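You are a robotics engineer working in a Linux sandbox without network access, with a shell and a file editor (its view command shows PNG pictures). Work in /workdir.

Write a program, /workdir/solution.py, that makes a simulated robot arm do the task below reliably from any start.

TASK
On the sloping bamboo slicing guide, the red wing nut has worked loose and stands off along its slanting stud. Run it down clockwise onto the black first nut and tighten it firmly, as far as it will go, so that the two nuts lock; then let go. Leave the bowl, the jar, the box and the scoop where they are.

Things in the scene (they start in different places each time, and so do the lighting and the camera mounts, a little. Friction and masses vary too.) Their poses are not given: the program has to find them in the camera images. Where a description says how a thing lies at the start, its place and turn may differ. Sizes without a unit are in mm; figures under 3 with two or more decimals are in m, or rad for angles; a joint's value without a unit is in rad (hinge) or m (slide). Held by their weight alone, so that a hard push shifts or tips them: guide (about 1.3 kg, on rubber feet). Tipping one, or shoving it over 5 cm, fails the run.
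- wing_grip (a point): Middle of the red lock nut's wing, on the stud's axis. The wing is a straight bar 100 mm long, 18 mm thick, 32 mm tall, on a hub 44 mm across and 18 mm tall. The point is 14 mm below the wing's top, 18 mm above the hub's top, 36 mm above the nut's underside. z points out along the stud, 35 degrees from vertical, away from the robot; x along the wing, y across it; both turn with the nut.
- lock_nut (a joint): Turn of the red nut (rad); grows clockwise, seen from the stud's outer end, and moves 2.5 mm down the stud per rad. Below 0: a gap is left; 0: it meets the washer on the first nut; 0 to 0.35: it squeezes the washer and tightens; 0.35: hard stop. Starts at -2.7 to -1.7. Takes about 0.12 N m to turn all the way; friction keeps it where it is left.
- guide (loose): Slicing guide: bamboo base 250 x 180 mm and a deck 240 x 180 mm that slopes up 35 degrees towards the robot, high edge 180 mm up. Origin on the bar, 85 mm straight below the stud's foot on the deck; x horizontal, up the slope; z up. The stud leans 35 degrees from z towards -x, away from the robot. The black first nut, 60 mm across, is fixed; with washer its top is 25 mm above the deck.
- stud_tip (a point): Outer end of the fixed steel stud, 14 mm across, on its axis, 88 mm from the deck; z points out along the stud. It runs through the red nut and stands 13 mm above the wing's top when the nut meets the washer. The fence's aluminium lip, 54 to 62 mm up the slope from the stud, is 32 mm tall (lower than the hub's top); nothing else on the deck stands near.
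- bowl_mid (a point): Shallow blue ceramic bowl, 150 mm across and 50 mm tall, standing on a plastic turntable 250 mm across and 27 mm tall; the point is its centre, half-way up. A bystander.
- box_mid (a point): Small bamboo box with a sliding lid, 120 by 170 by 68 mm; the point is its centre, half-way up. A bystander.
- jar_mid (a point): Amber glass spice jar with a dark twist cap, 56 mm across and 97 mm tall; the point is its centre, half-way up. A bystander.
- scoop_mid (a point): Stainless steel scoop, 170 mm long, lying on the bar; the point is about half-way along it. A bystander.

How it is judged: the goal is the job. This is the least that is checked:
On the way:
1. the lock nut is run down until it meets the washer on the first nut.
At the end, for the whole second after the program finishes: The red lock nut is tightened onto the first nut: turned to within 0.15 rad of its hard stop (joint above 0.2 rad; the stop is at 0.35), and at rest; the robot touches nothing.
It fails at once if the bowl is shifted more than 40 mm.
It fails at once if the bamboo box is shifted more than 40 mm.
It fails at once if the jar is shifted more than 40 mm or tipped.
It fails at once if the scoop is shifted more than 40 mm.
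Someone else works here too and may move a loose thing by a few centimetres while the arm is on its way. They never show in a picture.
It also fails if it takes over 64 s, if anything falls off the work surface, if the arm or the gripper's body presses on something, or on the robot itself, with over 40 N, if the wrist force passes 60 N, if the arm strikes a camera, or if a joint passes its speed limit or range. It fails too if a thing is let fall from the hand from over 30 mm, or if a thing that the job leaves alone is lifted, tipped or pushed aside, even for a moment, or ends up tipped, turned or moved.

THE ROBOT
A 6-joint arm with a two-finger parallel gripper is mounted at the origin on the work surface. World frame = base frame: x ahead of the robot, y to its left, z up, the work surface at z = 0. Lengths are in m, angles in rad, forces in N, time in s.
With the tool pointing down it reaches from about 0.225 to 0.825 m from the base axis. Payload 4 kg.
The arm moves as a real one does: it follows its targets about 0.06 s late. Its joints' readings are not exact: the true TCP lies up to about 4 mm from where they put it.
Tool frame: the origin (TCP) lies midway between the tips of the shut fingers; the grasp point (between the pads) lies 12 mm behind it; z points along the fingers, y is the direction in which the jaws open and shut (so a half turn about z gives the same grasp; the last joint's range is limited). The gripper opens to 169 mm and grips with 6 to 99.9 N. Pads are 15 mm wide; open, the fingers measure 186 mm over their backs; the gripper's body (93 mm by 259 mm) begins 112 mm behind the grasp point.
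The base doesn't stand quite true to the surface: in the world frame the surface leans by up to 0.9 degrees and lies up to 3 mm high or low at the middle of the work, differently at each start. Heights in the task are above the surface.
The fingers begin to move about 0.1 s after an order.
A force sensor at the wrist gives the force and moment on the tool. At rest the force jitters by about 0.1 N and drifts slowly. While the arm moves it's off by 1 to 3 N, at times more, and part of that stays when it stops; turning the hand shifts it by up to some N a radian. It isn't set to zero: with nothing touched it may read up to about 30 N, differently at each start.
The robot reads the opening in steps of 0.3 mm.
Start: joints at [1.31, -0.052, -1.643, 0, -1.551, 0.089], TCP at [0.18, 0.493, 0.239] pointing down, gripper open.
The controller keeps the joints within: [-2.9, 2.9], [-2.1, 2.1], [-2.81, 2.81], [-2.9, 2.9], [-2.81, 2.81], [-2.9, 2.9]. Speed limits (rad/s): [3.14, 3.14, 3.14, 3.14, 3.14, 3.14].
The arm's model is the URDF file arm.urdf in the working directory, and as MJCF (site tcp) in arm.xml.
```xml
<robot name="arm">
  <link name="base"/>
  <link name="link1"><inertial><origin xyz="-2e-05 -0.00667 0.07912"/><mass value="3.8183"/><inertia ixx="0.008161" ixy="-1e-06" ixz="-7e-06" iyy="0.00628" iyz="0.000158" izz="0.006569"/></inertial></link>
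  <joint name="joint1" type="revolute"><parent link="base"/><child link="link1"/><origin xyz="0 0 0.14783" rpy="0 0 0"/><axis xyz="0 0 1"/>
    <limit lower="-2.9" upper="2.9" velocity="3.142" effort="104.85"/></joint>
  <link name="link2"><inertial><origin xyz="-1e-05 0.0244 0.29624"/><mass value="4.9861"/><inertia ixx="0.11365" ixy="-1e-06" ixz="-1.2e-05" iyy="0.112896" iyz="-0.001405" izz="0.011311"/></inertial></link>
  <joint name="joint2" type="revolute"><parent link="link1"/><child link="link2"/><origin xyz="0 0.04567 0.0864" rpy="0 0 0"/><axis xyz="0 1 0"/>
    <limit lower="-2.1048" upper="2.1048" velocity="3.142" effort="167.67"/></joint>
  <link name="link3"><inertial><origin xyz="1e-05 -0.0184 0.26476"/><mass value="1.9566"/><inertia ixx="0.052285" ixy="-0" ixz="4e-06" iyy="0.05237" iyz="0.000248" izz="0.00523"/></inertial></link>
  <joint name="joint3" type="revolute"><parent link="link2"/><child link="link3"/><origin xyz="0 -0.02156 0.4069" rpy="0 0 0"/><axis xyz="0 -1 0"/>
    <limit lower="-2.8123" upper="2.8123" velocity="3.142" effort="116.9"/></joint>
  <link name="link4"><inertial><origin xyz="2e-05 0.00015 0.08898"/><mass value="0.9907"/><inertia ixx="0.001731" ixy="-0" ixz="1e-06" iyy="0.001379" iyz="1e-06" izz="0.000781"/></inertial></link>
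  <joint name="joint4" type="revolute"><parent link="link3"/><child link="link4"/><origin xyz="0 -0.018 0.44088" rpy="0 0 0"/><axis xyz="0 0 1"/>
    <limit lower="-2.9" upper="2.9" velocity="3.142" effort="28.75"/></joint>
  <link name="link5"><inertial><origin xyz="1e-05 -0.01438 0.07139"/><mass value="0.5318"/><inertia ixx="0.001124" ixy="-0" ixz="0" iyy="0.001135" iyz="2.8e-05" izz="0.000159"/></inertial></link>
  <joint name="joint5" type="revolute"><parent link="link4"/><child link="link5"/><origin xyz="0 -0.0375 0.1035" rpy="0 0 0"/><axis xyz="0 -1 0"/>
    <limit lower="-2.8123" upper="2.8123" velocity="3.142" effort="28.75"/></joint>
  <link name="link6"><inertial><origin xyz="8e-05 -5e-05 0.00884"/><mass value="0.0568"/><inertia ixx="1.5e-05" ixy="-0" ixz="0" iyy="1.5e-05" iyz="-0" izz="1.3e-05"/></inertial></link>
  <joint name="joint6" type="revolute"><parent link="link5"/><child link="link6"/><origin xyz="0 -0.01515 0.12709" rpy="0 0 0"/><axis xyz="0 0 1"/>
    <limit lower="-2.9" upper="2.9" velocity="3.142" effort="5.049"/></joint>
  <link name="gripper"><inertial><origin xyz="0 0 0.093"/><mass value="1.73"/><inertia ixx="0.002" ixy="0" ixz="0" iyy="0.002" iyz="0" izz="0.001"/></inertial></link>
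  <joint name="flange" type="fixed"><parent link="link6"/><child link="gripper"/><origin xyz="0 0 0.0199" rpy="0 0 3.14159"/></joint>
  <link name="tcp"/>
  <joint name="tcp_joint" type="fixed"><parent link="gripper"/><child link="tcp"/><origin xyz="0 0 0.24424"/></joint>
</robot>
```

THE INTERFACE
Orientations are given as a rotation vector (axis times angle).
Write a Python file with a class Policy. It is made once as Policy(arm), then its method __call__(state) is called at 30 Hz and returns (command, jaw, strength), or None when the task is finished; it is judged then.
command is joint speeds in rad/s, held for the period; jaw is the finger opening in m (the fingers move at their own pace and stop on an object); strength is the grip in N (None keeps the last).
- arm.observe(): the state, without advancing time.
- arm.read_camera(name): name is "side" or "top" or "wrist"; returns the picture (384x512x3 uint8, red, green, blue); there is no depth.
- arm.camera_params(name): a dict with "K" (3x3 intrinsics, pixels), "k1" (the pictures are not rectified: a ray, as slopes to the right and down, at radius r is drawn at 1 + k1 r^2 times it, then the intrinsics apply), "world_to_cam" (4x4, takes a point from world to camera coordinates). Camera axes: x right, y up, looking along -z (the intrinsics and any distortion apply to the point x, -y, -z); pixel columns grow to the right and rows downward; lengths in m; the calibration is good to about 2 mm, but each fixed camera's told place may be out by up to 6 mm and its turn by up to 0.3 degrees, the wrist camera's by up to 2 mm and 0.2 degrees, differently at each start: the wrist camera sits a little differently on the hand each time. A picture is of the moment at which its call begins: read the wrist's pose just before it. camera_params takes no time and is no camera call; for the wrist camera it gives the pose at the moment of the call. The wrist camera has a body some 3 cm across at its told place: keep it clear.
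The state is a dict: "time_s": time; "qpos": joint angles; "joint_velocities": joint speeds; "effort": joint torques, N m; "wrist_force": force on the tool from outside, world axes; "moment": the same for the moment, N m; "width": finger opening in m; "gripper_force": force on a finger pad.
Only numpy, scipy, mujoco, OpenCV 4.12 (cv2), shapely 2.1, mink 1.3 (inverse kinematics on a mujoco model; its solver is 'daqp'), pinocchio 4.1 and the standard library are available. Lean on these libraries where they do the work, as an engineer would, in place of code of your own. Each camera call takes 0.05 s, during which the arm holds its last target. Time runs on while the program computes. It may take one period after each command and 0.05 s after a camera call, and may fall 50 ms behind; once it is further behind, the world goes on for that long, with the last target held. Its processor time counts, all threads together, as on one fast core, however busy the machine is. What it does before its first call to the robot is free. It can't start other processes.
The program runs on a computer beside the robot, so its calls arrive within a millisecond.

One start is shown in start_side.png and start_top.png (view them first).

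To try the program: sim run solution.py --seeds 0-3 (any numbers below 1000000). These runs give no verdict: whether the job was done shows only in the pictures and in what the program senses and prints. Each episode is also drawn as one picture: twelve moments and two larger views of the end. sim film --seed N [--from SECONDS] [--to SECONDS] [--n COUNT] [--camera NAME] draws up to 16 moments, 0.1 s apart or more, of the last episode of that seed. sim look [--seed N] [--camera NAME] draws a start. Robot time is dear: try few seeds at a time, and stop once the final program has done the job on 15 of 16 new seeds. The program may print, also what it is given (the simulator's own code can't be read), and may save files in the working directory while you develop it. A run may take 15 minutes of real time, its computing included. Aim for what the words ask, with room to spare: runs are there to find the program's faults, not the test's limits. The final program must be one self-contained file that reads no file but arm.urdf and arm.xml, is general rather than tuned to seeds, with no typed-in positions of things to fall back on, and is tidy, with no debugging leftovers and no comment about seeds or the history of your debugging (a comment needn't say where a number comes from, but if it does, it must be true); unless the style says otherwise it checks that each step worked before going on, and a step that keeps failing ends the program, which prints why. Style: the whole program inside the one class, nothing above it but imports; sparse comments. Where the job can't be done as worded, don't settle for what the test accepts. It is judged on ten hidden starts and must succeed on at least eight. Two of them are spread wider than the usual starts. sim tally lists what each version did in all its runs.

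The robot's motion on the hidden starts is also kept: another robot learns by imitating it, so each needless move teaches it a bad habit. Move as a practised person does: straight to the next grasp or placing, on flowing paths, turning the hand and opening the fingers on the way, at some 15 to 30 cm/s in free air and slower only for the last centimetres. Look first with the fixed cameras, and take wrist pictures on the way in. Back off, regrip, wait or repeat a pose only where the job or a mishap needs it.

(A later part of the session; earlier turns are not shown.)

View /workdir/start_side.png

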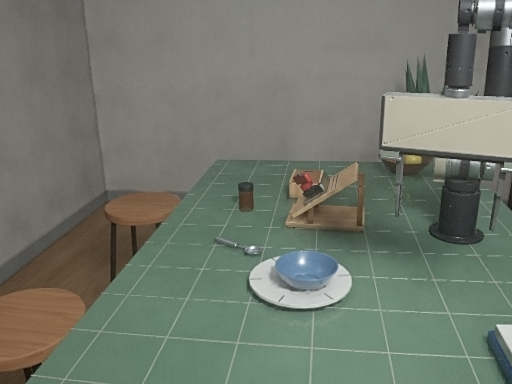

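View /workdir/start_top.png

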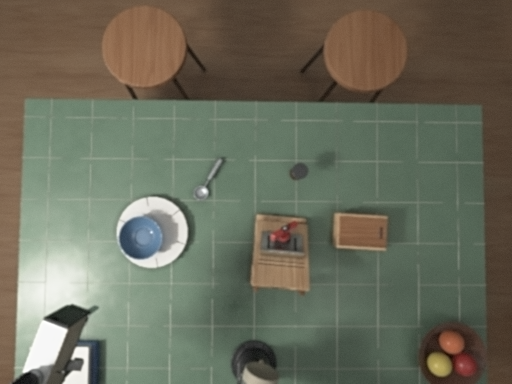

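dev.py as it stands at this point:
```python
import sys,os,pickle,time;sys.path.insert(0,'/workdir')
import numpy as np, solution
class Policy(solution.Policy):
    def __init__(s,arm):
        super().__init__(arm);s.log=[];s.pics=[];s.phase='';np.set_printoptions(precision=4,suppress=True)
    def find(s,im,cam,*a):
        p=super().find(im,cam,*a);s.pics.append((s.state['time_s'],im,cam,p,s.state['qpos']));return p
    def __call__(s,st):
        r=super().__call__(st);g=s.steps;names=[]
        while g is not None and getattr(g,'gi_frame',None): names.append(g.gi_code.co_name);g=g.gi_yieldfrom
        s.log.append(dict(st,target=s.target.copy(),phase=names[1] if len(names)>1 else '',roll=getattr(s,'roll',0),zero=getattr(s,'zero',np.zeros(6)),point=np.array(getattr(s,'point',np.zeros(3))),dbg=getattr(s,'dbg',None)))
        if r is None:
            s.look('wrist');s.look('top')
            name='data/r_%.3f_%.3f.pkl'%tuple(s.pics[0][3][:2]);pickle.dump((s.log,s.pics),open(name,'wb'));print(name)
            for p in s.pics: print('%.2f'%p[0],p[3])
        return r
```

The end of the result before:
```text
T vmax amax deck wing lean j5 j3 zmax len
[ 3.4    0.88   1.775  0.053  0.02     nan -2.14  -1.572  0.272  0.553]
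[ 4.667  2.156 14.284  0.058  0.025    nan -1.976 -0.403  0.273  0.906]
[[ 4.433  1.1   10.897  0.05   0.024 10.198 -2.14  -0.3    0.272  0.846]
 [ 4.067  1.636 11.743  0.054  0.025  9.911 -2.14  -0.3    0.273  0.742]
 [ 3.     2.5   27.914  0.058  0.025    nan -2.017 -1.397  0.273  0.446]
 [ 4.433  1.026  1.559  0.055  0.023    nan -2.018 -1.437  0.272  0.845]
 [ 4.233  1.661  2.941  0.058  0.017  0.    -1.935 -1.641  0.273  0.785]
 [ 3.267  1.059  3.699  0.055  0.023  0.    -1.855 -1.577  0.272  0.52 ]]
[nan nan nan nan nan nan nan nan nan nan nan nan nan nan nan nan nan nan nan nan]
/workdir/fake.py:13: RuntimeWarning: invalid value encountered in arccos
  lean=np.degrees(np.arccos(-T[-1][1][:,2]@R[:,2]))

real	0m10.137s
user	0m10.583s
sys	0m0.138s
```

```bash
cd /workdir; cat > an.py <<'E'
import pickle,sys,numpy as np,solution
np.set_printoptions(precision=2,suppress=True,linewidth=190,floatmode='fixed',sign=' ')
P=solution.Policy(None)
log,pics=pickle.load(open(sys.argv[1],'rb'));step=int(sys.argv[2]) if len(sys.argv)>2 else 2
p=[x[3] for x in pics[:-2] if x[3] is not None][-1];g,a,R0=P.grasp(p)
i0=[i for i,l in enumerate(log) if l['phase']=='close'][0]
z=log[i0+5]['zero']
for i,l in enumerate(log):
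    if i<i0-6 or (i%step and not(l['phase']=='tighten' and l['roll']>.2)):continue
    t,R=P.tcp(l['qpos']);tt,_=P.tcp(l['target']);w=np.r_[l['wrist_force'],l['moment']]-z
    print('%.2f %-8s roll %5.2f lag %5.3f'%(l['time_s'],l['phase'][:8],l['roll'],l['target'][5]-l['qpos'][5]),'F',w[:3]@R0,'M',w[3:]@R0,'Mz %.3f'%(w[3:]@R[:,2]),'tgt',(tt-g)@R0*1e3,'pos',(t-g)@R0*1e3,'w %.1f g %.1f'%(l['width']*1e3,l['gripper_force']),l['dbg'] if l['dbg'] is not None else '')
E
sim run dev.py --seeds 0-1; for f in data/r_*; do python an.py $f 3; done
```

```text
seed 0: ran (11.4 s)
  peaks (forces smoothed over 0.04 s; joint_speed as a share of its limit): {'wrist_N': 5.41, 'joint_speed': 0.47}
  printed:
    data/r_0.504_-0.118.pkl
    0.00 [ 0.5043 -0.1175  0.      2.7798 -2.3504]
    2.85 [ 0.4991 -0.1211  0.0004  2.7898 -2.3234]
    3.33 [ 0.499  -0.1207 -0.0006  2.7924 -2.3295]
    3.72 [ 0.4992 -0.1206 -0.0007  2.7917 -2.2985]
    10.00 [ 0.4928 -0.1167 -0.0077  2.7946 -2.7643]
    10.00 None
seed 1: ran (11.07 s)
  peaks (forces smoothed over 0.04 s; joint_speed as a share of its limit): {'wrist_N': 7.03, 'joint_speed': 0.48}
  printed:
    data/r_0.628_0.063.pkl
    0.00 [ 0.6283  0.0632  0.      3.1456 -1.9887]
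    2.62 [ 0.6281  0.0504 -0.0025  3.1305 -1.9281]
    3.13 [ 0.6293  0.0528 -0.0018  3.1335 -1.9689]
    3.52 [ 0.6295  0.0527 -0.0019  3.1348 -1.9657]
    9.67 [ 0.6285  0.0536 -0.0061  3.1014 -2.7789]
    9.67 [0.6271 0.059  0.     3.1047 0.2974]
seed 0 drawn, picture: /workdir/pics/film_24_0.png
seed 1 drawn, picture: /workdir/pics/film_24_1.png
2 run
4.40 approach roll  0.00 lag -0.000 F [-0.12 -0.00  0.31] M [-0.00  0.00  0.00] Mz 0.003 tgt [-0.01  0.00 -3.58] pos [-0.15  1.60 -8.14] w 59.9 g 0.0 
4.50 approach roll  0.00 lag -0.000 F [ 0.37  0.08  0.02] M [-0.01 -0.00  0.01] Mz 0.011 tgt [-0.00  0.00 -0.25] pos [-0.14  1.79 -4.20] w 59.9 g 0.0 
4.60 close    roll -2.30 lag -0.000 F [ 0.29 -0.18  0.60] M [ 0.00 -0.00  0.01] Mz 0.011 tgt [-0.00  0.00 -0.00] pos [-0.20  1.69 -1.40] w 59.9 g 0.0 
4.70 close    roll -2.30 lag -0.000 F [ 0.00  0.00  0.00] M [ 0.00  0.00  0.00] Mz 0.000 tgt [-0.00  0.00 -0.00] pos [-0.18  1.51 -1.19] w 59.9 g 0.0 
4.80 close    roll -2.30 lag -0.000 F [ 0.22 -0.02  0.14] M [ 0.00  0.00  0.01] Mz 0.014 tgt [-0.00  0.00 -0.00] pos [-0.21  1.34 -1.19] w 59.9 g 0.0 
4.90 close    roll -2.30 lag -0.000 F [ 0.22 -0.06  0.03] M [-0.00 -0.01  0.01] Mz 0.008 tgt [-0.00  0.00 -0.00] pos [-0.21  1.21 -1.19] w 44.4 g 0.0 
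5.00 close    roll -2.30 lag 0.000 F [-1.46  0.42 -1.69] M [ 0.50  0.51 -0.00] Mz -0.000 tgt [-0.00  0.00 -0.00] pos [-0.15  1.08 -1.19] w 20.3 g 2.7 
5.10 close    roll -2.30 lag 0.000 F [ 2.24 -0.44  0.21] M [ 0.08  0.51 -0.07] Mz -0.069 tgt [-0.00  0.00 -0.00] pos [ 0.58  0.86 -1.20] w 17.9 g 16.0 
5.20 close    roll -2.30 lag 0.000 F [ 2.20 -0.24 -0.02] M [ 0.11  0.50 -0.08] Mz -0.076 tgt [-0.00  0.00 -0.00] pos [ 0.58  0.87 -1.20] w 17.9 g 16.0 
5.30 close    roll -2.30 lag 0.000 F [ 2.27 -0.39 -0.15] M [ 0.10  0.51 -0.07] Mz -0.072 tgt [-0.00  0.00 -0.00] pos [ 0.58  0.86 -1.20] w 17.9 g 16.0 
5.40 close    roll -2.30 lag 0.000 F [ 2.15 -0.39 -0.05] M [ 0.09  0.50 -0.08] Mz -0.077 tgt [-0.00  0.00 -0.00] pos [ 0.58  0.87 -1.19] w 17.9 g 16.0 
5.50 close    roll -2.30 lag 0.000 F [ 2.61 -0.34 -0.01] M [ 0.12  0.64 -0.08] Mz -0.075 tgt [-0.00  0.00 -0.00] pos [ 0.57  0.87 -1.20] w 17.9 g 16.0 
5.60 tighten  roll -2.27 lag 0.024 F [ 3.10 -0.42 -0.00] M [ 0.14  0.80 -0.12] Mz -0.119 tgt [-0.00  0.00  0.07] pos [ 0.53  0.86 -1.20] w 17.9 g 16.0 
5.70 tighten  roll -2.21 lag 0.057 F [ 3.46 -0.18  1.94] M [ 0.08  0.84 -0.13] Mz -0.124 tgt [-0.00  0.00  0.23] pos [ 0.50  0.88 -1.14] w 17.9 g 16.0 
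5.80 tighten  roll -2.10 lag 0.091 F [ 3.71 -0.28  2.57] M [ 0.01  0.83 -0.11] Mz -0.112 tgt [-0.00  0.00  0.50] pos [ 0.44  0.90 -0.98] w 17.9 g 16.0 
5.90 tighten  roll -1.96 lag 0.121 F [ 3.71  0.79  1.14] M [-0.08  0.87 -0.10] Mz -0.098 tgt [-0.00  0.00  0.86] pos [ 0.34  0.95 -0.68] w 17.9 g 16.0 
6.00 tighten  roll -1.81 lag 0.128 F [ 4.35 -1.07 -0.04] M [-0.11  0.89 -0.08] Mz -0.074 tgt [-0.00  0.00  1.23] pos [ 0.20  1.01 -0.31] w 17.9 g 16.0 
6.10 tighten  roll -1.66 lag 0.128 F [ 4.98 -1.09  0.22] M [-0.09  1.08 -0.05] Mz -0.046 tgt [-0.00  0.00  1.61] pos [ 0.02  1.05  0.07] w 17.9 g 16.0 
6.20 tighten  roll -1.51 lag 0.128 F [ 5.56 -0.77  0.23] M [-0.05  1.17 -0.03] Mz -0.025 tgt [-0.00  0.00  1.98] pos [-0.15  1.09  0.45] w 17.9 g 16.0 
6.30 tighten  roll -1.36 lag 0.128 F [ 5.24 -0.35  0.60] M [ 0.05  1.05 -0.02] Mz -0.012 tgt [-0.00  0.00  2.36] pos [-0.29  1.10  0.82] w 17.9 g 16.0 
6.40 tighten  roll -1.21 lag 0.128 F [ 5.76 -1.34  0.88] M [ 0.05  0.94 -0.01] Mz -0.009 tgt [-0.00  0.00  2.73] pos [-0.44  1.07  1.19] w 17.9 g 16.0 
6.50 tighten  roll -1.06 lag 0.128 F [ 5.20 -1.09  1.08] M [ 0.13  0.82 -0.00] Mz 0.001 tgt [-0.00  0.00  3.11] pos [-0.57  1.02  1.58] w 17.9 g 16.0 
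6.60 tighten  roll -0.91 lag 0.128 F [ 5.63 -1.41  0.53] M [ 0.24  0.72 -0.00] Mz -0.001 tgt [-0.00  0.00  3.48] pos [-0.69  0.96  1.95] w 17.9 g 16.0 
6.70 tighten  roll -0.76 lag 0.128 F [ 6.22 -2.65 -0.81] M [ 0.39  0.63  0.01] Mz 0.007 tgt [-0.00  0.00  3.86] pos [-0.80  0.88  2.32] w 17.9 g 16.0 
6.80 tighten  roll -0.61 lag 0.128 F [ 5.58 -2.34  0.60] M [ 0.53  0.54 -0.01] Mz -0.013 tgt [-0.00  0.00  4.23] pos [-0.89  0.79  2.69] w 17.9 g 16.1 
6.90 tighten  roll -0.46 lag 0.128 F [ 4.56 -2.76 -0.61] M [ 0.69  0.45 -0.02] Mz -0.021 tgt [-0.00  0.00  4.61] pos [-0.96  0.69  3.07] w 17.9 g 16.1 
7.00 tighten  roll -0.31 lag 0.126 F [ 5.48 -3.08  0.09] M [ 0.76  0.40 -0.04] Mz -0.036 tgt [-0.00  0.00  4.98] pos [-1.01  0.56  3.44] w 17.9 g 16.1 
7.10 tighten  roll -0.19 lag 0.104 F [ 5.41 -3.36 -0.22] M [ 0.80  0.39 -0.05] Mz -0.048 tgt [-0.00  0.00  5.28] pos [-1.02  0.46  3.80] w 17.9 g 16.1 
7.20 tighten  roll -0.09 lag 0.081 F [ 5.51 -3.13  0.36] M [ 0.88  0.39 -0.06] Mz -0.057 tgt [-0.00  0.00  5.51] pos [-1.02  0.38  4.07] w 17.9 g 16.1 
7.30 tighten  roll -0.02 lag 0.062 F [ 5.87 -2.68  0.29] M [ 0.92  0.29 -0.07] Mz -0.069 tgt [-0.00  0.00  5.69] pos [-1.13  0.25  4.31] w 17.6 g 45.0 
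7.40 tighten  roll  0.03 lag 0.048 F [ 5.34 -2.98 -0.29] M [ 0.97  0.27 -0.08] Mz -0.084 tgt [-0.00  0.00  5.83] pos [-1.13  0.18  4.48] w 17.6 g 45.0 
7.50 tighten  roll  0.08 lag 0.037 F [ 5.57 -3.05 -0.10] M [ 1.00  0.26 -0.08] Mz -0.083 tgt [-0.00  0.00  5.94] pos [-1.13  0.14  4.61] w 17.6 g 45.0 
7.60 tighten  roll  0.11 lag 0.029 F [ 5.93 -3.04  0.25] M [ 1.03  0.26 -0.09] Mz -0.091 tgt [-0.00  0.00  6.02] pos [-1.12  0.09  4.71] w 17.6 g 45.0 
7.70 tighten  roll  0.14 lag 0.026 F [ 5.82 -3.05  0.33] M [ 1.04  0.26 -0.10] Mz -0.105 tgt [-0.00  0.00  6.10] pos [-1.12  0.07  4.79] w 17.6 g 45.0 
7.80 tighten  roll  0.17 lag 0.026 F [ 5.46 -3.38 -0.08] M [ 1.09  0.16 -0.11] Mz -0.111 tgt [-0.00  0.00  6.17] pos [-1.10  0.05  4.88] w 17.6 g 45.0 
7.90 tighten  roll  0.20 lag 0.026 F [ 4.81 -3.59 -0.27] M [ 1.17  0.05 -0.11] Mz -0.113 tgt [-0.00  0.00  6.25] pos [-1.08  0.03  4.95] w 17.6 g 45.0 
7.93 tighten  roll  0.21 lag 0.026 F [ 4.77 -3.82 -0.16] M [ 1.21  0.02 -0.11] Mz -0.115 tgt [-0.00  0.00  6.27] pos [-1.08  0.03  4.97] w 17.6 g 45.0 
7.97 tighten  roll  0.22 lag 0.026 F [ 4.67 -3.25 -0.16] M [ 1.21 -0.03 -0.11] Mz -0.115 tgt [-0.00  0.00  6.30] pos [-1.07  0.02  5.00] w 17.6 g 45.0 
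8.00 tighten  roll  0.23 lag 0.026 F [ 4.41 -3.24 -0.10] M [ 1.25 -0.06 -0.12] Mz -0.124 tgt [-0.00  0.00  6.32] pos [-1.06  0.02  5.02] w 17.6 g 45.0 
8.03 tighten  roll  0.24 lag 0.026 F [ 4.65 -3.32 -0.13] M [ 1.28 -0.08 -0.12] Mz -0.119 tgt [-0.00  0.00  6.35] pos [-1.06  0.01  5.05] w 17.6 g 45.0 
8.07 tighten  roll  0.25 lag 0.025 F [ 4.23 -3.84 -0.11] M [ 1.30 -0.11 -0.12] Mz -0.123 tgt [-0.00  0.00  6.37] pos [-1.05  0.01  5.08] w 17.6 g 45.0 
8.10 tighten  roll  0.26 lag 0.025 F [ 4.27 -3.92 -0.46] M [ 1.34 -0.15 -0.12] Mz -0.125 tgt [-0.00  0.00  6.40] pos [-1.04  0.00  5.11] w 17.6 g 45.0 
8.13 tighten  roll  0.27 lag 0.025 F [ 4.24 -3.56 -0.14] M [ 1.35 -0.19 -0.13] Mz -0.129 tgt [-0.00  0.00  6.42] pos [-1.03  0.00  5.13] w 17.6 g 45.0 
8.17 tighten  roll  0.28 lag 0.025 F [ 3.79 -3.61 -0.17] M [ 1.37 -0.21 -0.13] Mz -0.133 tgt [-0.00  0.00  6.45] pos [-1.03 -0.00  5.15] w 17.6 g 45.0 
8.20 tighten  roll  0.29 lag 0.025 F [ 3.74 -3.81 -0.23] M [ 1.40 -0.24 -0.12] Mz -0.126 tgt [-0.00  0.00  6.47] pos [-1.02 -0.00  5.18] w 17.6 g 45.0 
8.23 tighten  roll  0.30 lag 0.025 F [ 3.71 -3.82 -0.50] M [ 1.42 -0.24 -0.13] Mz -0.128 tgt [-0.00  0.00  6.50] pos [-1.02 -0.02  5.20] w 17.6 g 45.0 
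8.27 tighten  roll  0.31 lag 0.025 F [ 4.03 -4.02 -0.21] M [ 1.45 -0.25 -0.14] Mz -0.138 tgt [-0.00  0.00  6.52] pos [-1.01 -0.01  5.23] w 17.6 g 45.0 
8.30 tighten  roll  0.32 lag 0.025 F [ 4.17 -3.86 -0.45] M [ 1.45 -0.24 -0.13] Mz -0.137 tgt [-0.00  0.00  6.55] pos [-1.01 -0.03  5.25] w 17.6 g 45.0 
8.33 tighten  roll  0.33 lag 0.025 F [ 4.05 -3.25 -0.71] M [ 1.44 -0.24 -0.13] Mz -0.131 tgt [-0.00  0.00  6.57] pos [-1.01 -0.04  5.28] w 17.6 g 45.0 
8.37 tighten  roll  0.34 lag 0.025 F [ 4.13 -3.34 -0.19] M [ 1.44 -0.23 -0.14] Mz -0.138 tgt [-0.00  0.00  6.60] pos [-1.01 -0.05  5.31] w 17.6 g 45.0 
8.40 tighten  roll  0.35 lag 0.025 F [ 3.80 -3.74 -0.43] M [ 1.46 -0.23 -0.14] Mz -0.145 tgt [-0.00  0.00  6.62] pos [-1.00 -0.05  5.33] w 17.6 g 45.0 
8.43 tighten  roll  0.36 lag 0.025 F [ 3.83 -3.48 -0.17] M [ 1.47 -0.23 -0.15] Mz -0.151 tgt [-0.00  0.00  6.65] pos [-1.00 -0.06  5.35] w 17.6 g 45.0 
8.47 tighten  roll  0.37 lag 0.025 F [ 3.92 -3.72 -0.14] M [ 1.47 -0.23 -0.14] Mz -0.138 tgt [-0.00  0.00  6.67] pos [-1.00 -0.07  5.37] w 17.6 g 45.0 
8.50 tighten  roll  0.38 lag 0.025 F [ 4.15 -4.11 -0.28] M [ 1.49 -0.23 -0.14] Mz -0.147 tgt [-0.00  0.00  6.70] pos [-1.00 -0.07  5.40] w 17.6 g 45.0 
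8.53 tighten  roll  0.39 lag 0.025 F [ 4.15 -4.27 -0.03] M [ 1.50 -0.23 -0.14] Mz -0.145 tgt [-0.00  0.00  6.72] pos [-0.99 -0.08  5.43] w 17.6 g 45.0 
8.57 tighten  roll  0.40 lag 0.025 F [ 4.35 -3.94 -0.36] M [ 1.48 -0.23 -0.20] Mz -0.198 tgt [-0.00  0.00  6.75] pos [-0.99 -0.09  5.45] w 17.6 g 45.0 
8.60 tighten  roll  0.41 lag 0.026 F [ 4.40 -3.46 -0.29] M [ 1.41 -0.20 -0.35] Mz -0.355 tgt [-0.00  0.00  6.77] pos [-0.99 -0.10  5.46] w 17.6 g 45.1 
8.63 tighten  roll  0.41 lag 0.017 F [ 4.54 -3.01 -0.21] M [ 1.36 -0.20 -0.51] Mz -0.513 tgt [-0.00  0.00  6.77] pos [-0.98 -0.09  5.47] w 17.6 g 45.3 
8.67 tighten  roll  0.41 lag 0.010 F [ 4.31 -2.33 -0.04] M [ 1.08 -0.20 -0.63] Mz -0.630 tgt [-0.00  0.00  6.77] pos [-0.99 -0.07  5.48] w 17.6 g 45.4 
8.70 tighten  roll  0.41 lag 0.006 F [ 4.11 -1.83 -0.71] M [ 1.00 -0.20 -0.70] Mz -0.701 tgt [-0.00  0.00  6.77] pos [-0.99 -0.00  5.49] w 17.6 g 45.5 
8.73 tighten  roll  0.41 lag 0.004 F [ 3.97 -1.81 -0.80] M [ 0.81 -0.25 -0.72] Mz -0.726 tgt [-0.00  0.00  6.77] pos [-0.98 -0.04  5.49] w 17.6 g 45.5 
8.77 tighten  roll  0.41 lag 0.003 F [ 3.89 -1.79 -0.71] M [ 0.91 -0.31 -0.74] Mz -0.739 tgt [-0.00  0.00  6.77] pos [-0.96 -0.01  5.49] w 17.6 g 45.6 
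8.80 tighten  roll  0.41 lag 0.002 F [ 3.61 -1.63 -0.82] M [ 0.80 -0.37 -0.74] Mz -0.743 tgt [-0.00  0.00  6.77] pos [-0.96 -0.03  5.49] w 17.6 g 45.6 
8.83 tighten  roll  0.41 lag 0.002 F [ 3.34 -1.62 -0.78] M [ 0.85 -0.42 -0.75] Mz -0.757 tgt [-0.00  0.00  6.77] pos [-0.94 -0.02  5.49] w 17.6 g 45.6 
8.87 tighten  roll  0.41 lag 0.002 F [ 3.16 -1.55 -0.83] M [ 0.79 -0.46 -0.75] Mz -0.754 tgt [-0.00  0.00  6.77] pos [-0.94 -0.03  5.50] w 17.6 g 45.6 
8.90 leave    roll  0.41 lag 0.002 F [ 2.98 -1.49 -0.90] M [ 0.81 -0.51 -0.76] Mz -0.765 tgt [-0.00  0.00  6.77] pos [-0.93 -0.02  5.49] w 17.6 g 45.6 
9.00 leave    roll  0.41 lag 0.001 F [ 2.41 -1.41 -1.24] M [ 0.77 -0.66 -0.77] Mz -0.777 tgt [-0.00  0.00  6.77] pos [-0.91 -0.03  5.50] w 17.6 g 45.6 
9.10 leave    roll  0.41 lag -0.009 F [ 3.13  1.90  0.05] M [-0.28 -0.16 -0.03] Mz -0.034 tgt [-0.00  0.00  6.77] pos [-0.25  2.30  5.34] w 33.3 g 0.0 
9.20 leave    roll  0.41 lag -0.009 F [ 3.32  1.72 -0.07] M [-0.26 -0.15 -0.03] Mz -0.034 tgt [-0.01  0.00  5.48] pos [-0.17  2.87  5.33] w 54.7 g 0.0 
9.30 leave    roll  0.41 lag -0.007 F [ 3.77  1.10  1.69] M [-0.18 -0.12 -0.02] Mz -0.022 tgt [-0.35  0.00 -0.89] pos [-0.09  2.61  4.16] w 59.3 g 0.0 
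9.40 leave    roll  0.41 lag -0.004 F [ 2.57  1.95  0.71] M [-0.25 -0.15 -0.02] Mz -0.026 tgt [ -1.82   0.00 -12.06] pos [-1.10  2.60 -3.62] w 59.9 g 0.0 
9.50 leave    roll  0.41 lag -0.002 F [ 3.19  1.52  0.84] M [-0.24 -0.12 -0.02] Mz -0.022 tgt [ -4.94   0.00 -27.07] pos [ -2.79   2.31 -15.81] w 59.9 g 0.0 
9.60 leave    roll  0.41 lag -0.001 F [ 3.93  1.85 -1.23] M [-0.26 -0.13 -0.03] Mz -0.029 tgt [ -9.44   0.00 -43.75] pos [ -6.09   2.25 -31.23] w 59.9 g 0.0 
9.70 leave    roll  0.41 lag -0.001 F [ 3.57  1.28 -0.25] M [-0.25 -0.15 -0.01] Mz -0.016 tgt [-14.09   0.00 -58.60] pos [-10.70   2.23 -47.95] w 59.9 g 0.0 
9.80 leave    roll  0.41 lag -0.002 F [ 2.81  1.38 -1.40] M [-0.25 -0.19 -0.02] Mz -0.023 tgt [-16.98   0.00 -67.15] pos [-15.23   2.24 -62.31] w 59.9 g 0.0 
9.90 leave    roll  0.41 lag -0.002 F [ 2.31  1.58 -1.44] M [-0.26 -0.23 -0.03] Mz -0.029 tgt [-17.21   0.00 -67.80] pos [-17.75   2.00 -69.63] w 59.9 g 0.0 
10.00          roll  0.41 lag -0.002 F [ 3.36  1.62  0.15] M [-0.27 -0.16 -0.02] Mz -0.022 tgt [-17.21   0.00 -67.80] pos [-17.76   1.62 -69.53] w 59.9 g 0.0 
4.20 approach roll  0.00 lag -0.001 F [ 0.12  0.29  0.39] M [ 0.00 -0.00  0.00] Mz 0.004 tgt [-0.01  0.00 -3.62] pos [ 0.93  2.83 -8.48] w 59.9 g 0.0 
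4.30 approach roll  0.00 lag -0.001 F [ 0.40 -0.22  0.28] M [ 0.01 -0.00  0.01] Mz 0.008 tgt [-0.00  0.00 -0.25] pos [ 0.94  2.36 -4.29] w 59.9 g 0.0 
4.40 close    roll -1.97 lag -0.001 F [ 0.18 -0.13  0.98] M [ 0.00  0.04  0.01] Mz 0.007 tgt [-0.00  0.00  0.00] pos [ 0.98  1.89 -1.21] w 59.9 g 0.0 
4.50 close    roll -1.97 lag -0.001 F [ 0.00  0.00  0.00] M [ 0.00  0.00  0.00] Mz 0.000 tgt [-0.00  0.00  0.00] pos [ 0.94  1.43 -0.94] w 59.9 g 0.0 
4.60 close    roll -1.97 lag -0.001 F [ 0.31  0.20  0.30] M [-0.01  0.01 -0.00] Mz -0.002 tgt [-0.00  0.00  0.00] pos [ 0.94  1.33 -0.91] w 59.9 g 0.0 
4.70 close    roll -1.97 lag -0.001 F [ 0.17  0.13  0.56] M [ 0.01  0.02 -0.01] Mz -0.005 tgt [-0.00  0.00  0.00] pos [ 0.95  1.39 -0.90] w 44.4 g 0.0 
4.80 close    roll -1.97 lag -0.001 F [ 8.30 -2.53 -2.28] M [ 0.73  2.10 -0.03] Mz -0.006 tgt [-0.00  0.00  0.00] pos [ 1.62  1.12 -1.01] w 20.3 g 4.7 
4.90 close    roll -1.97 lag -0.002 F [ 3.97 -0.43  1.90] M [ 0.06  0.72 -0.01] Mz -0.004 tgt [-0.00  0.00  0.00] pos [ 1.93  1.05 -0.52] w 18.2 g 16.0 
5.00 close    roll -1.97 lag -0.002 F [ 3.80  0.41  2.65] M [-0.13  0.72  0.01] Mz 0.004 tgt [-0.00  0.00  0.00] pos [ 1.91  0.99 -0.54] w 18.2 g 16.0 
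5.10 close    roll -1.97 lag -0.002 F [ 3.98 -0.43  2.70] M [-0.01  0.71  0.00] Mz 0.005 tgt [-0.00  0.00  0.00] pos [ 1.91  1.02 -0.53] w 18.2 g 16.0 
5.20 close    roll -1.97 lag -0.002 F [ 3.84 -1.13  2.48] M [ 0.19  0.69 -0.01] Mz 0.000 tgt [-0.00  0.00  0.00] pos [ 1.92  1.08 -0.53] w 18.2 g 16.0 
5.30 close    roll -1.97 lag -0.002 F [ 3.80 -1.22  2.27] M [ 0.24  0.68 -0.00] Mz 0.006 tgt [-0.00  0.00  0.00] pos [ 1.93  1.11 -0.52] w 18.2 g 16.0 
5.40 tighten  roll -1.94 lag 0.024 F [ 3.72 -1.52  2.21] M [ 0.34  0.68 -0.01] Mz -0.003 tgt [-0.00  0.00  0.07] pos [ 1.93  1.14 -0.53] w 18.2 g 16.0 
5.50 tighten  roll -1.87 lag 0.059 F [ 3.50 -1.16  3.92] M [ 0.22  0.61 -0.14] Mz -0.133 tgt [-0.00  0.00  0.24] pos [ 1.93  1.23 -0.50] w 18.2 g 16.1 
5.60 tighten  roll -1.77 lag 0.093 F [ 3.07 -0.64  7.15] M [-0.13  0.42 -0.14] Mz -0.144 tgt [-0.00  0.00  0.50] pos [ 1.92  1.39 -0.42] w 18.2 g 16.1 
5.70 tighten  roll -1.62 lag 0.124 F [ 2.70  0.41  7.43] M [-0.15  0.34 -0.12] Mz -0.123 tgt [-0.00  0.00  0.86] pos [ 1.88  1.58 -0.24] w 18.2 g 16.1 
5.80 tighten  roll -1.47 lag 0.130 F [ 2.58  0.25  7.12] M [-0.13  0.20 -0.08] Mz -0.084 tgt [-0.00  0.00  1.24] pos [ 1.74  1.66  0.06] w 18.2 g 16.1 
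5.90 tighten  roll -1.32 lag 0.131 F [ 1.64 -0.02  7.55] M [-0.12  0.14 -0.07] Mz -0.072 tgt [-0.00  0.00  1.61] pos [ 1.60  1.71  0.35] w 18.2 g 16.1 
6.00 tighten  roll -1.17 lag 0.131 F [ 1.01  1.28  7.14] M [-0.08  0.10 -0.05] Mz -0.052 tgt [-0.00  0.00  1.99] pos [ 1.51  1.73  0.63] w 18.2 g 16.1 
6.10 tighten  roll -1.02 lag 0.131 F [ 1.23 -0.08  6.81] M [ 0.02  0.02 -0.03] Mz -0.031 tgt [-0.00  0.00  2.36] pos [ 1.41  1.75  0.92] w 18.2 g 16.0 
6.20 tighten  roll -0.87 lag 0.131 F [ 0.58 -0.58  6.36] M [ 0.11 -0.02 -0.03] Mz -0.024 tgt [-0.00  0.00  2.74] pos [ 1.34  1.77  1.20] w 18.2 g 16.0 
6.30 tighten  roll -0.72 lag 0.131 F [ 1.18  0.00  6.52] M [ 0.18 -0.09 -0.02] Mz -0.014 tgt [-0.00  0.00  3.11] pos [ 1.29  1.69  1.51] w 18.2 g 16.0 
6.40 tighten  roll -0.57 lag 0.131 F [-0.05 -1.10  5.57] M [ 0.37 -0.06 -0.02] Mz -0.010 tgt [-0.00  0.00  3.49] pos [ 1.23  1.60  1.84] w 18.2 g 15.9 
6.50 tighten  roll -0.42 lag 0.131 F [ 0.77  0.10  6.23] M [ 0.33  0.04 -0.02] Mz -0.013 tgt [-0.00  0.00  3.86] pos [ 1.22  1.55  2.11] w 18.2 g 15.9 
6.60 tighten  roll -0.28 lag 0.125 F [ 0.50 -0.82  6.06] M [ 0.43  0.04 -0.02] Mz -0.012 tgt [-0.00  0.00  4.22] pos [ 1.22  1.54  2.43] w 18.2 g 15.9 
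6.70 tighten  roll -0.16 lag 0.101 F [-0.61  0.47  5.67] M [ 0.44  0.15 -0.03] Mz -0.020 tgt [-0.00  0.00  4.51] pos [ 1.23  1.52  2.70] w 18.2 g 15.9 
6.80 tighten  roll -0.08 lag 0.079 F [ 0.81 -1.37  6.35] M [ 0.47  0.19 -0.04] Mz -0.030 tgt [-0.00  0.00  4.73] pos [ 1.23  1.50  2.93] w 17.9 g 15.9 
6.90 tighten  roll -0.01 lag 0.061 F [ 0.02 -0.83  5.38] M [ 0.44 -0.08 -0.04] Mz -0.035 tgt [-0.00  0.00  4.90] pos [ 1.09  1.49  3.12] w 17.9 g 44.7 
7.00 tighten  roll  0.04 lag 0.048 F [-0.15 -0.74  4.91] M [ 0.42 -0.04 -0.05] Mz -0.038 tgt [-0.00  0.00  5.03] pos [ 1.09  1.51  3.27] w 17.9 g 44.7 
7.10 tighten  roll  0.09 lag 0.038 F [-0.44 -1.00  4.94] M [ 0.41 -0.03 -0.05] Mz -0.046 tgt [-0.00  0.00  5.13] pos [ 1.10  1.52  3.38] w 17.9 g 44.7 
7.20 tighten  roll  0.12 lag 0.030 F [-0.25 -0.92  5.16] M [ 0.39 -0.02 -0.06] Mz -0.054 tgt [-0.00  0.00  5.21] pos [ 1.10  1.52  3.46] w 17.6 g 44.7 
7.30 tighten  roll  0.15 lag 0.029 F [-0.03 -0.50  5.09] M [ 0.39 -0.02 -0.07] Mz -0.063 tgt [-0.00  0.00  5.28] pos [ 1.10  1.53  3.53] w 17.6 g 44.7 
7.40 tighten  roll  0.18 lag 0.028 F [-0.19 -0.78  4.45] M [ 0.42 -0.03 -0.08] Mz -0.069 tgt [-0.00  0.00  5.36] pos [ 1.10  1.53  3.61] w 17.6 g 44.7 
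7.50 tighten  roll  0.21 lag 0.027 F [-0.65 -1.27  3.83] M [ 0.48 -0.08 -0.09] Mz -0.078 tgt [-0.00  0.00  5.43] pos [ 1.11  1.52  3.68] w 17.6 g 44.7 
7.53 tighten  roll  0.22 lag 0.027 F [-0.45 -1.29  4.20] M [ 0.49 -0.10 -0.08] Mz -0.069 tgt [-0.00  0.00  5.46] pos [ 1.11  1.52  3.71] w 17.6 g 44.7 
7.57 tighten  roll  0.23 lag 0.027 F [-0.66 -1.31  4.07] M [ 0.50 -0.11 -0.08] Mz -0.074 tgt [-0.00  0.00  5.48] pos [ 1.11  1.53  3.73] w 17.6 g 44.7 
7.60 tighten  roll  0.24 lag 0.026 F [-0.30 -1.60  3.82] M [ 0.52 -0.11 -0.09] Mz -0.080 tgt [-0.00  0.00  5.51] pos [ 1.11  1.52  3.76] w 17.6 g 44.7 
7.63 tighten  roll  0.25 lag 0.026 F [-0.25 -1.46  3.64] M [ 0.52 -0.06 -0.08] Mz -0.072 tgt [-0.00  0.00  5.53] pos [ 1.11  1.53  3.78] w 17.6 g 44.7 
7.67 tighten  roll  0.26 lag 0.026 F [-0.21 -0.94  3.42] M [ 0.54 -0.06 -0.09] Mz -0.077 tgt [-0.00  0.00  5.56] pos [ 1.10  1.52  3.82] w 17.6 g 44.7 
7.70 tighten  roll  0.27 lag 0.026 F [-0.31 -1.43  3.14] M [ 0.55 -0.05 -0.09] Mz -0.080 tgt [-0.00  0.00  5.58] pos [ 1.10  1.52  3.84] w 17.6 g 44.7 
7.73 tighten  roll  0.28 lag 0.026 F [-0.59 -1.55  2.78] M [ 0.56 -0.05 -0.09] Mz -0.080 tgt [-0.00  0.00  5.61] pos [ 1.10  1.52  3.86] w 17.6 g 44.7 
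7.77 tighten  roll  0.29 lag 0.026 F [-0.45 -1.43  2.53] M [ 0.57 -0.03 -0.09] Mz -0.083 tgt [-0.00  0.00  5.63] pos [ 1.10  1.53  3.89] w 17.6 g 44.7 
7.80 tighten  roll  0.30 lag 0.025 F [-0.76 -1.69  2.53] M [ 0.59 -0.04 -0.09] Mz -0.077 tgt [-0.00  0.00  5.66] pos [ 1.09  1.53  3.92] w 17.6 g 44.7 
7.83 tighten  roll  0.31 lag 0.025 F [-0.72 -2.10  2.70] M [ 0.59 -0.04 -0.10] Mz -0.087 tgt [-0.00  0.00  5.68] pos [ 1.09  1.53  3.95] w 17.6 g 44.7 
7.87 tighten  roll  0.32 lag 0.025 F [-0.28 -1.91  2.80] M [ 0.60 -0.03 -0.10] Mz -0.092 tgt [-0.00  0.00  5.71] pos [ 1.09  1.53  3.97] w 17.6 g 44.7 
7.90 tighten  roll  0.33 lag 0.025 F [-0.28 -1.89  2.48] M [ 0.62 -0.02 -0.09] Mz -0.079 tgt [-0.00  0.00  5.73] pos [ 1.09  1.53  4.00] w 17.6 g 44.7 
7.93 tighten  roll  0.34 lag 0.025 F [-0.32 -1.70  2.18] M [ 0.63 -0.02 -0.09] Mz -0.081 tgt [-0.00  0.00  5.76] pos [ 1.08  1.53  4.02] w 17.6 g 44.7 
7.97 tighten  roll  0.35 lag 0.025 F [ 0.11 -2.00  1.84] M [ 0.63 -0.01 -0.10] Mz -0.090 tgt [-0.00  0.00  5.78] pos [ 1.08  1.53  4.06] w 17.6 g 44.7 
8.00 tighten  roll  0.36 lag 0.025 F [-0.36 -2.20  1.85] M [ 0.65 -0.01 -0.10] Mz -0.094 tgt [-0.00  0.00  5.81] pos [ 1.08  1.54  4.09] w 17.6 g 44.7 
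8.03 tighten  roll  0.37 lag 0.025 F [-0.33 -2.38  2.06] M [ 0.65 -0.00 -0.10] Mz -0.087 tgt [-0.00  0.00  5.83] pos [ 1.07  1.53  4.11] w 17.6 g 44.7 
8.07 tighten  roll  0.38 lag 0.025 F [-0.50 -2.79  2.09] M [ 0.66 -0.01 -0.11] Mz -0.098 tgt [-0.00  0.00  5.86] pos [ 1.07  1.54  4.13] w 17.6 g 44.7 
8.10 tighten  roll  0.39 lag 0.025 F [-0.49 -2.31  1.65] M [ 0.67  0.01 -0.11] Mz -0.096 tgt [-0.00  0.00  5.88] pos [ 1.07  1.54  4.17] w 17.6 g 44.7 
8.13 tighten  roll  0.40 lag 0.024 F [ 0.03 -2.44  1.45] M [ 0.67  0.01 -0.11] Mz -0.102 tgt [-0.00  0.00  5.91] pos [ 1.07  1.54  4.20] w 17.6 g 44.7 
8.17 tighten  roll  0.41 lag 0.024 F [ 0.11 -2.25  1.36] M [ 0.69  0.01 -0.11] Mz -0.099 tgt [-0.00  0.00  5.93] pos [ 1.07  1.54  4.22] w 17.6 g 44.7 
8.20 tighten  roll  0.42 lag 0.024 F [ 0.15 -2.79  1.31] M [ 0.68  0.01 -0.15] Mz -0.142 tgt [-0.00  0.00  5.96] pos [ 1.06  1.54  4.24] w 17.6 g 44.7 
8.23 tighten  roll  0.43 lag 0.025 F [-0.01 -2.00  1.68] M [ 0.47  0.01 -0.31] Mz -0.300 tgt [-0.00  0.00  5.98] pos [ 1.03  1.56  4.27] w 17.9 g 44.8 
8.27 tighten  roll  0.44 lag 0.026 F [-0.27 -0.95  1.34] M [ 0.32 -0.00 -0.43] Mz -0.429 tgt [-0.00  0.00  6.01] pos [ 0.99  1.62  4.30] w 17.9 g 45.0 
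8.30 tighten  roll  0.44 lag 0.017 F [-0.66 -0.40  1.26] M [ 0.10 -0.02 -0.55] Mz -0.549 tgt [-0.00  0.00  6.01] pos [ 0.93  1.74  4.33] w 17.9 g 45.2 
8.33 tighten  roll  0.44 lag 0.008 F [-0.37  0.56  1.41] M [-0.01 -0.05 -0.64] Mz -0.635 tgt [-0.00  0.00  6.01] pos [ 0.86  1.94  4.39] w 17.9 g 45.3 
8.37 tighten  roll  0.44 lag 0.004 F [-0.82  1.04  1.23] M [-0.07 -0.08 -0.66] Mz -0.659 tgt [-0.00  0.00  6.01] pos [ 0.80  2.11  4.44] w 17.9 g 45.4 
8.40 tighten  roll  0.44 lag 0.002 F [-0.40  0.70  0.69] M [-0.04 -0.07 -0.69] Mz -0.688 tgt [-0.00  0.00  6.01] pos [ 0.79  2.15  4.46] w 17.9 g 45.4 
8.43 tighten  roll  0.44 lag 0.001 F [-0.43  0.49  0.87] M [-0.03 -0.07 -0.71] Mz -0.707 tgt [-0.00  0.00  6.01] pos [ 0.78  2.15  4.45] w 17.9 g 45.4 
8.47 tighten  roll  0.44 lag 0.001 F [-0.48  0.63  0.69] M [-0.00 -0.08 -0.71] Mz -0.713 tgt [-0.00  0.00  6.01] pos [ 0.79  2.16  4.46] w 17.9 g 45.4 
8.50 tighten  roll  0.44 lag 0.001 F [-0.45  0.59  0.39] M [-0.03 -0.09 -0.71] Mz -0.715 tgt [-0.00  0.00  6.01] pos [ 0.79  2.15  4.47] w 17.9 g 45.5 
8.53 tighten  roll  0.44 lag 0.000 F [-0.67  0.60  0.34] M [ 0.01 -0.08 -0.72] Mz -0.724 tgt [-0.00  0.00  6.01] pos [ 0.79  2.15  4.47] w 17.9 g 45.5 
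8.60 leave    roll  0.44 lag -0.000 F [-0.67  0.44  0.13] M [-0.01 -0.10 -0.73] Mz -0.729 tgt [-0.00  0.00  6.01] pos [ 0.79  2.15  4.47] w 17.9 g 45.5 
8.70 leave    roll  0.44 lag -0.007 F [-3.86  0.32  1.67] M [ 0.09 -0.25  0.03] Mz 0.033 tgt [-0.00  0.00  6.01] pos [ 0.70  2.21  4.56] w 20.6 g 0.0 
8.80 leave    roll  0.44 lag -0.010 F [-1.70  0.23  0.60] M [ 0.10 -0.00  0.02] Mz 0.019 tgt [-0.00  0.00  6.01] pos [ 0.68  2.76  4.53] w 41.2 g 0.0 
8.90 leave    roll  0.44 lag -0.010 F [-1.97  0.23  0.34] M [ 0.10 -0.01  0.02] Mz 0.020 tgt [-0.05  0.00  3.16] pos [ 0.69  2.92  4.53] w 57.5 g 0.0 
9.00 leave    roll  0.44 lag -0.007 F [-1.63  0.47  1.86] M [ 0.11 -0.02  0.02] Mz 0.018 tgt [-0.68  0.00 -4.87] pos [ 0.90  2.83  3.67] w 59.6 g 0.0 
9.10 leave    roll  0.44 lag -0.005 F [-1.18  0.80  2.10] M [ 0.11  0.02  0.03] Mz 0.036 tgt [ -2.67   0.00 -17.47] pos [ 0.85  2.61 -3.36] w 59.9 g 0.0 
9.20 leave    roll  0.44 lag -0.003 F [-1.34  0.08  0.25] M [ 0.11 -0.04  0.03] Mz 0.034 tgt [ -6.33   0.00 -33.33] pos [ -1.46   2.34 -17.67] w 59.9 g 0.0 
9.30 leave    roll  0.44 lag -0.002 F [-1.40 -0.19  0.16] M [ 0.12 -0.13  0.04] Mz 0.047 tgt [-11.07   0.00 -49.85] pos [ -5.83   2.11 -35.63] w 59.9 g 0.0 
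9.40 leave    roll  0.44 lag -0.001 F [-2.38 -0.01  0.62] M [ 0.12 -0.23  0.04] Mz 0.058 tgt [-15.36   0.00 -63.12] pos [-11.19   1.94 -53.44] w 59.9 g 0.0 
9.50 leave    roll  0.44 lag -0.001 F [-3.05  0.38 -0.57] M [ 0.11 -0.32  0.05] Mz 0.068 tgt [-17.22   0.00 -68.54] pos [-15.76   1.82 -66.86] w 59.9 g 0.0 
9.60 leave    roll  0.44 lag -0.001 F [-2.96  0.17 -0.75] M [ 0.12 -0.32  0.04] Mz 0.057 tgt [-17.22   0.00 -68.54] pos [-17.45   1.67 -71.43] w 59.9 g 0.0
```

View /workdir/pics/film_24_1.png

View /workdir/pics/film_24_0.png

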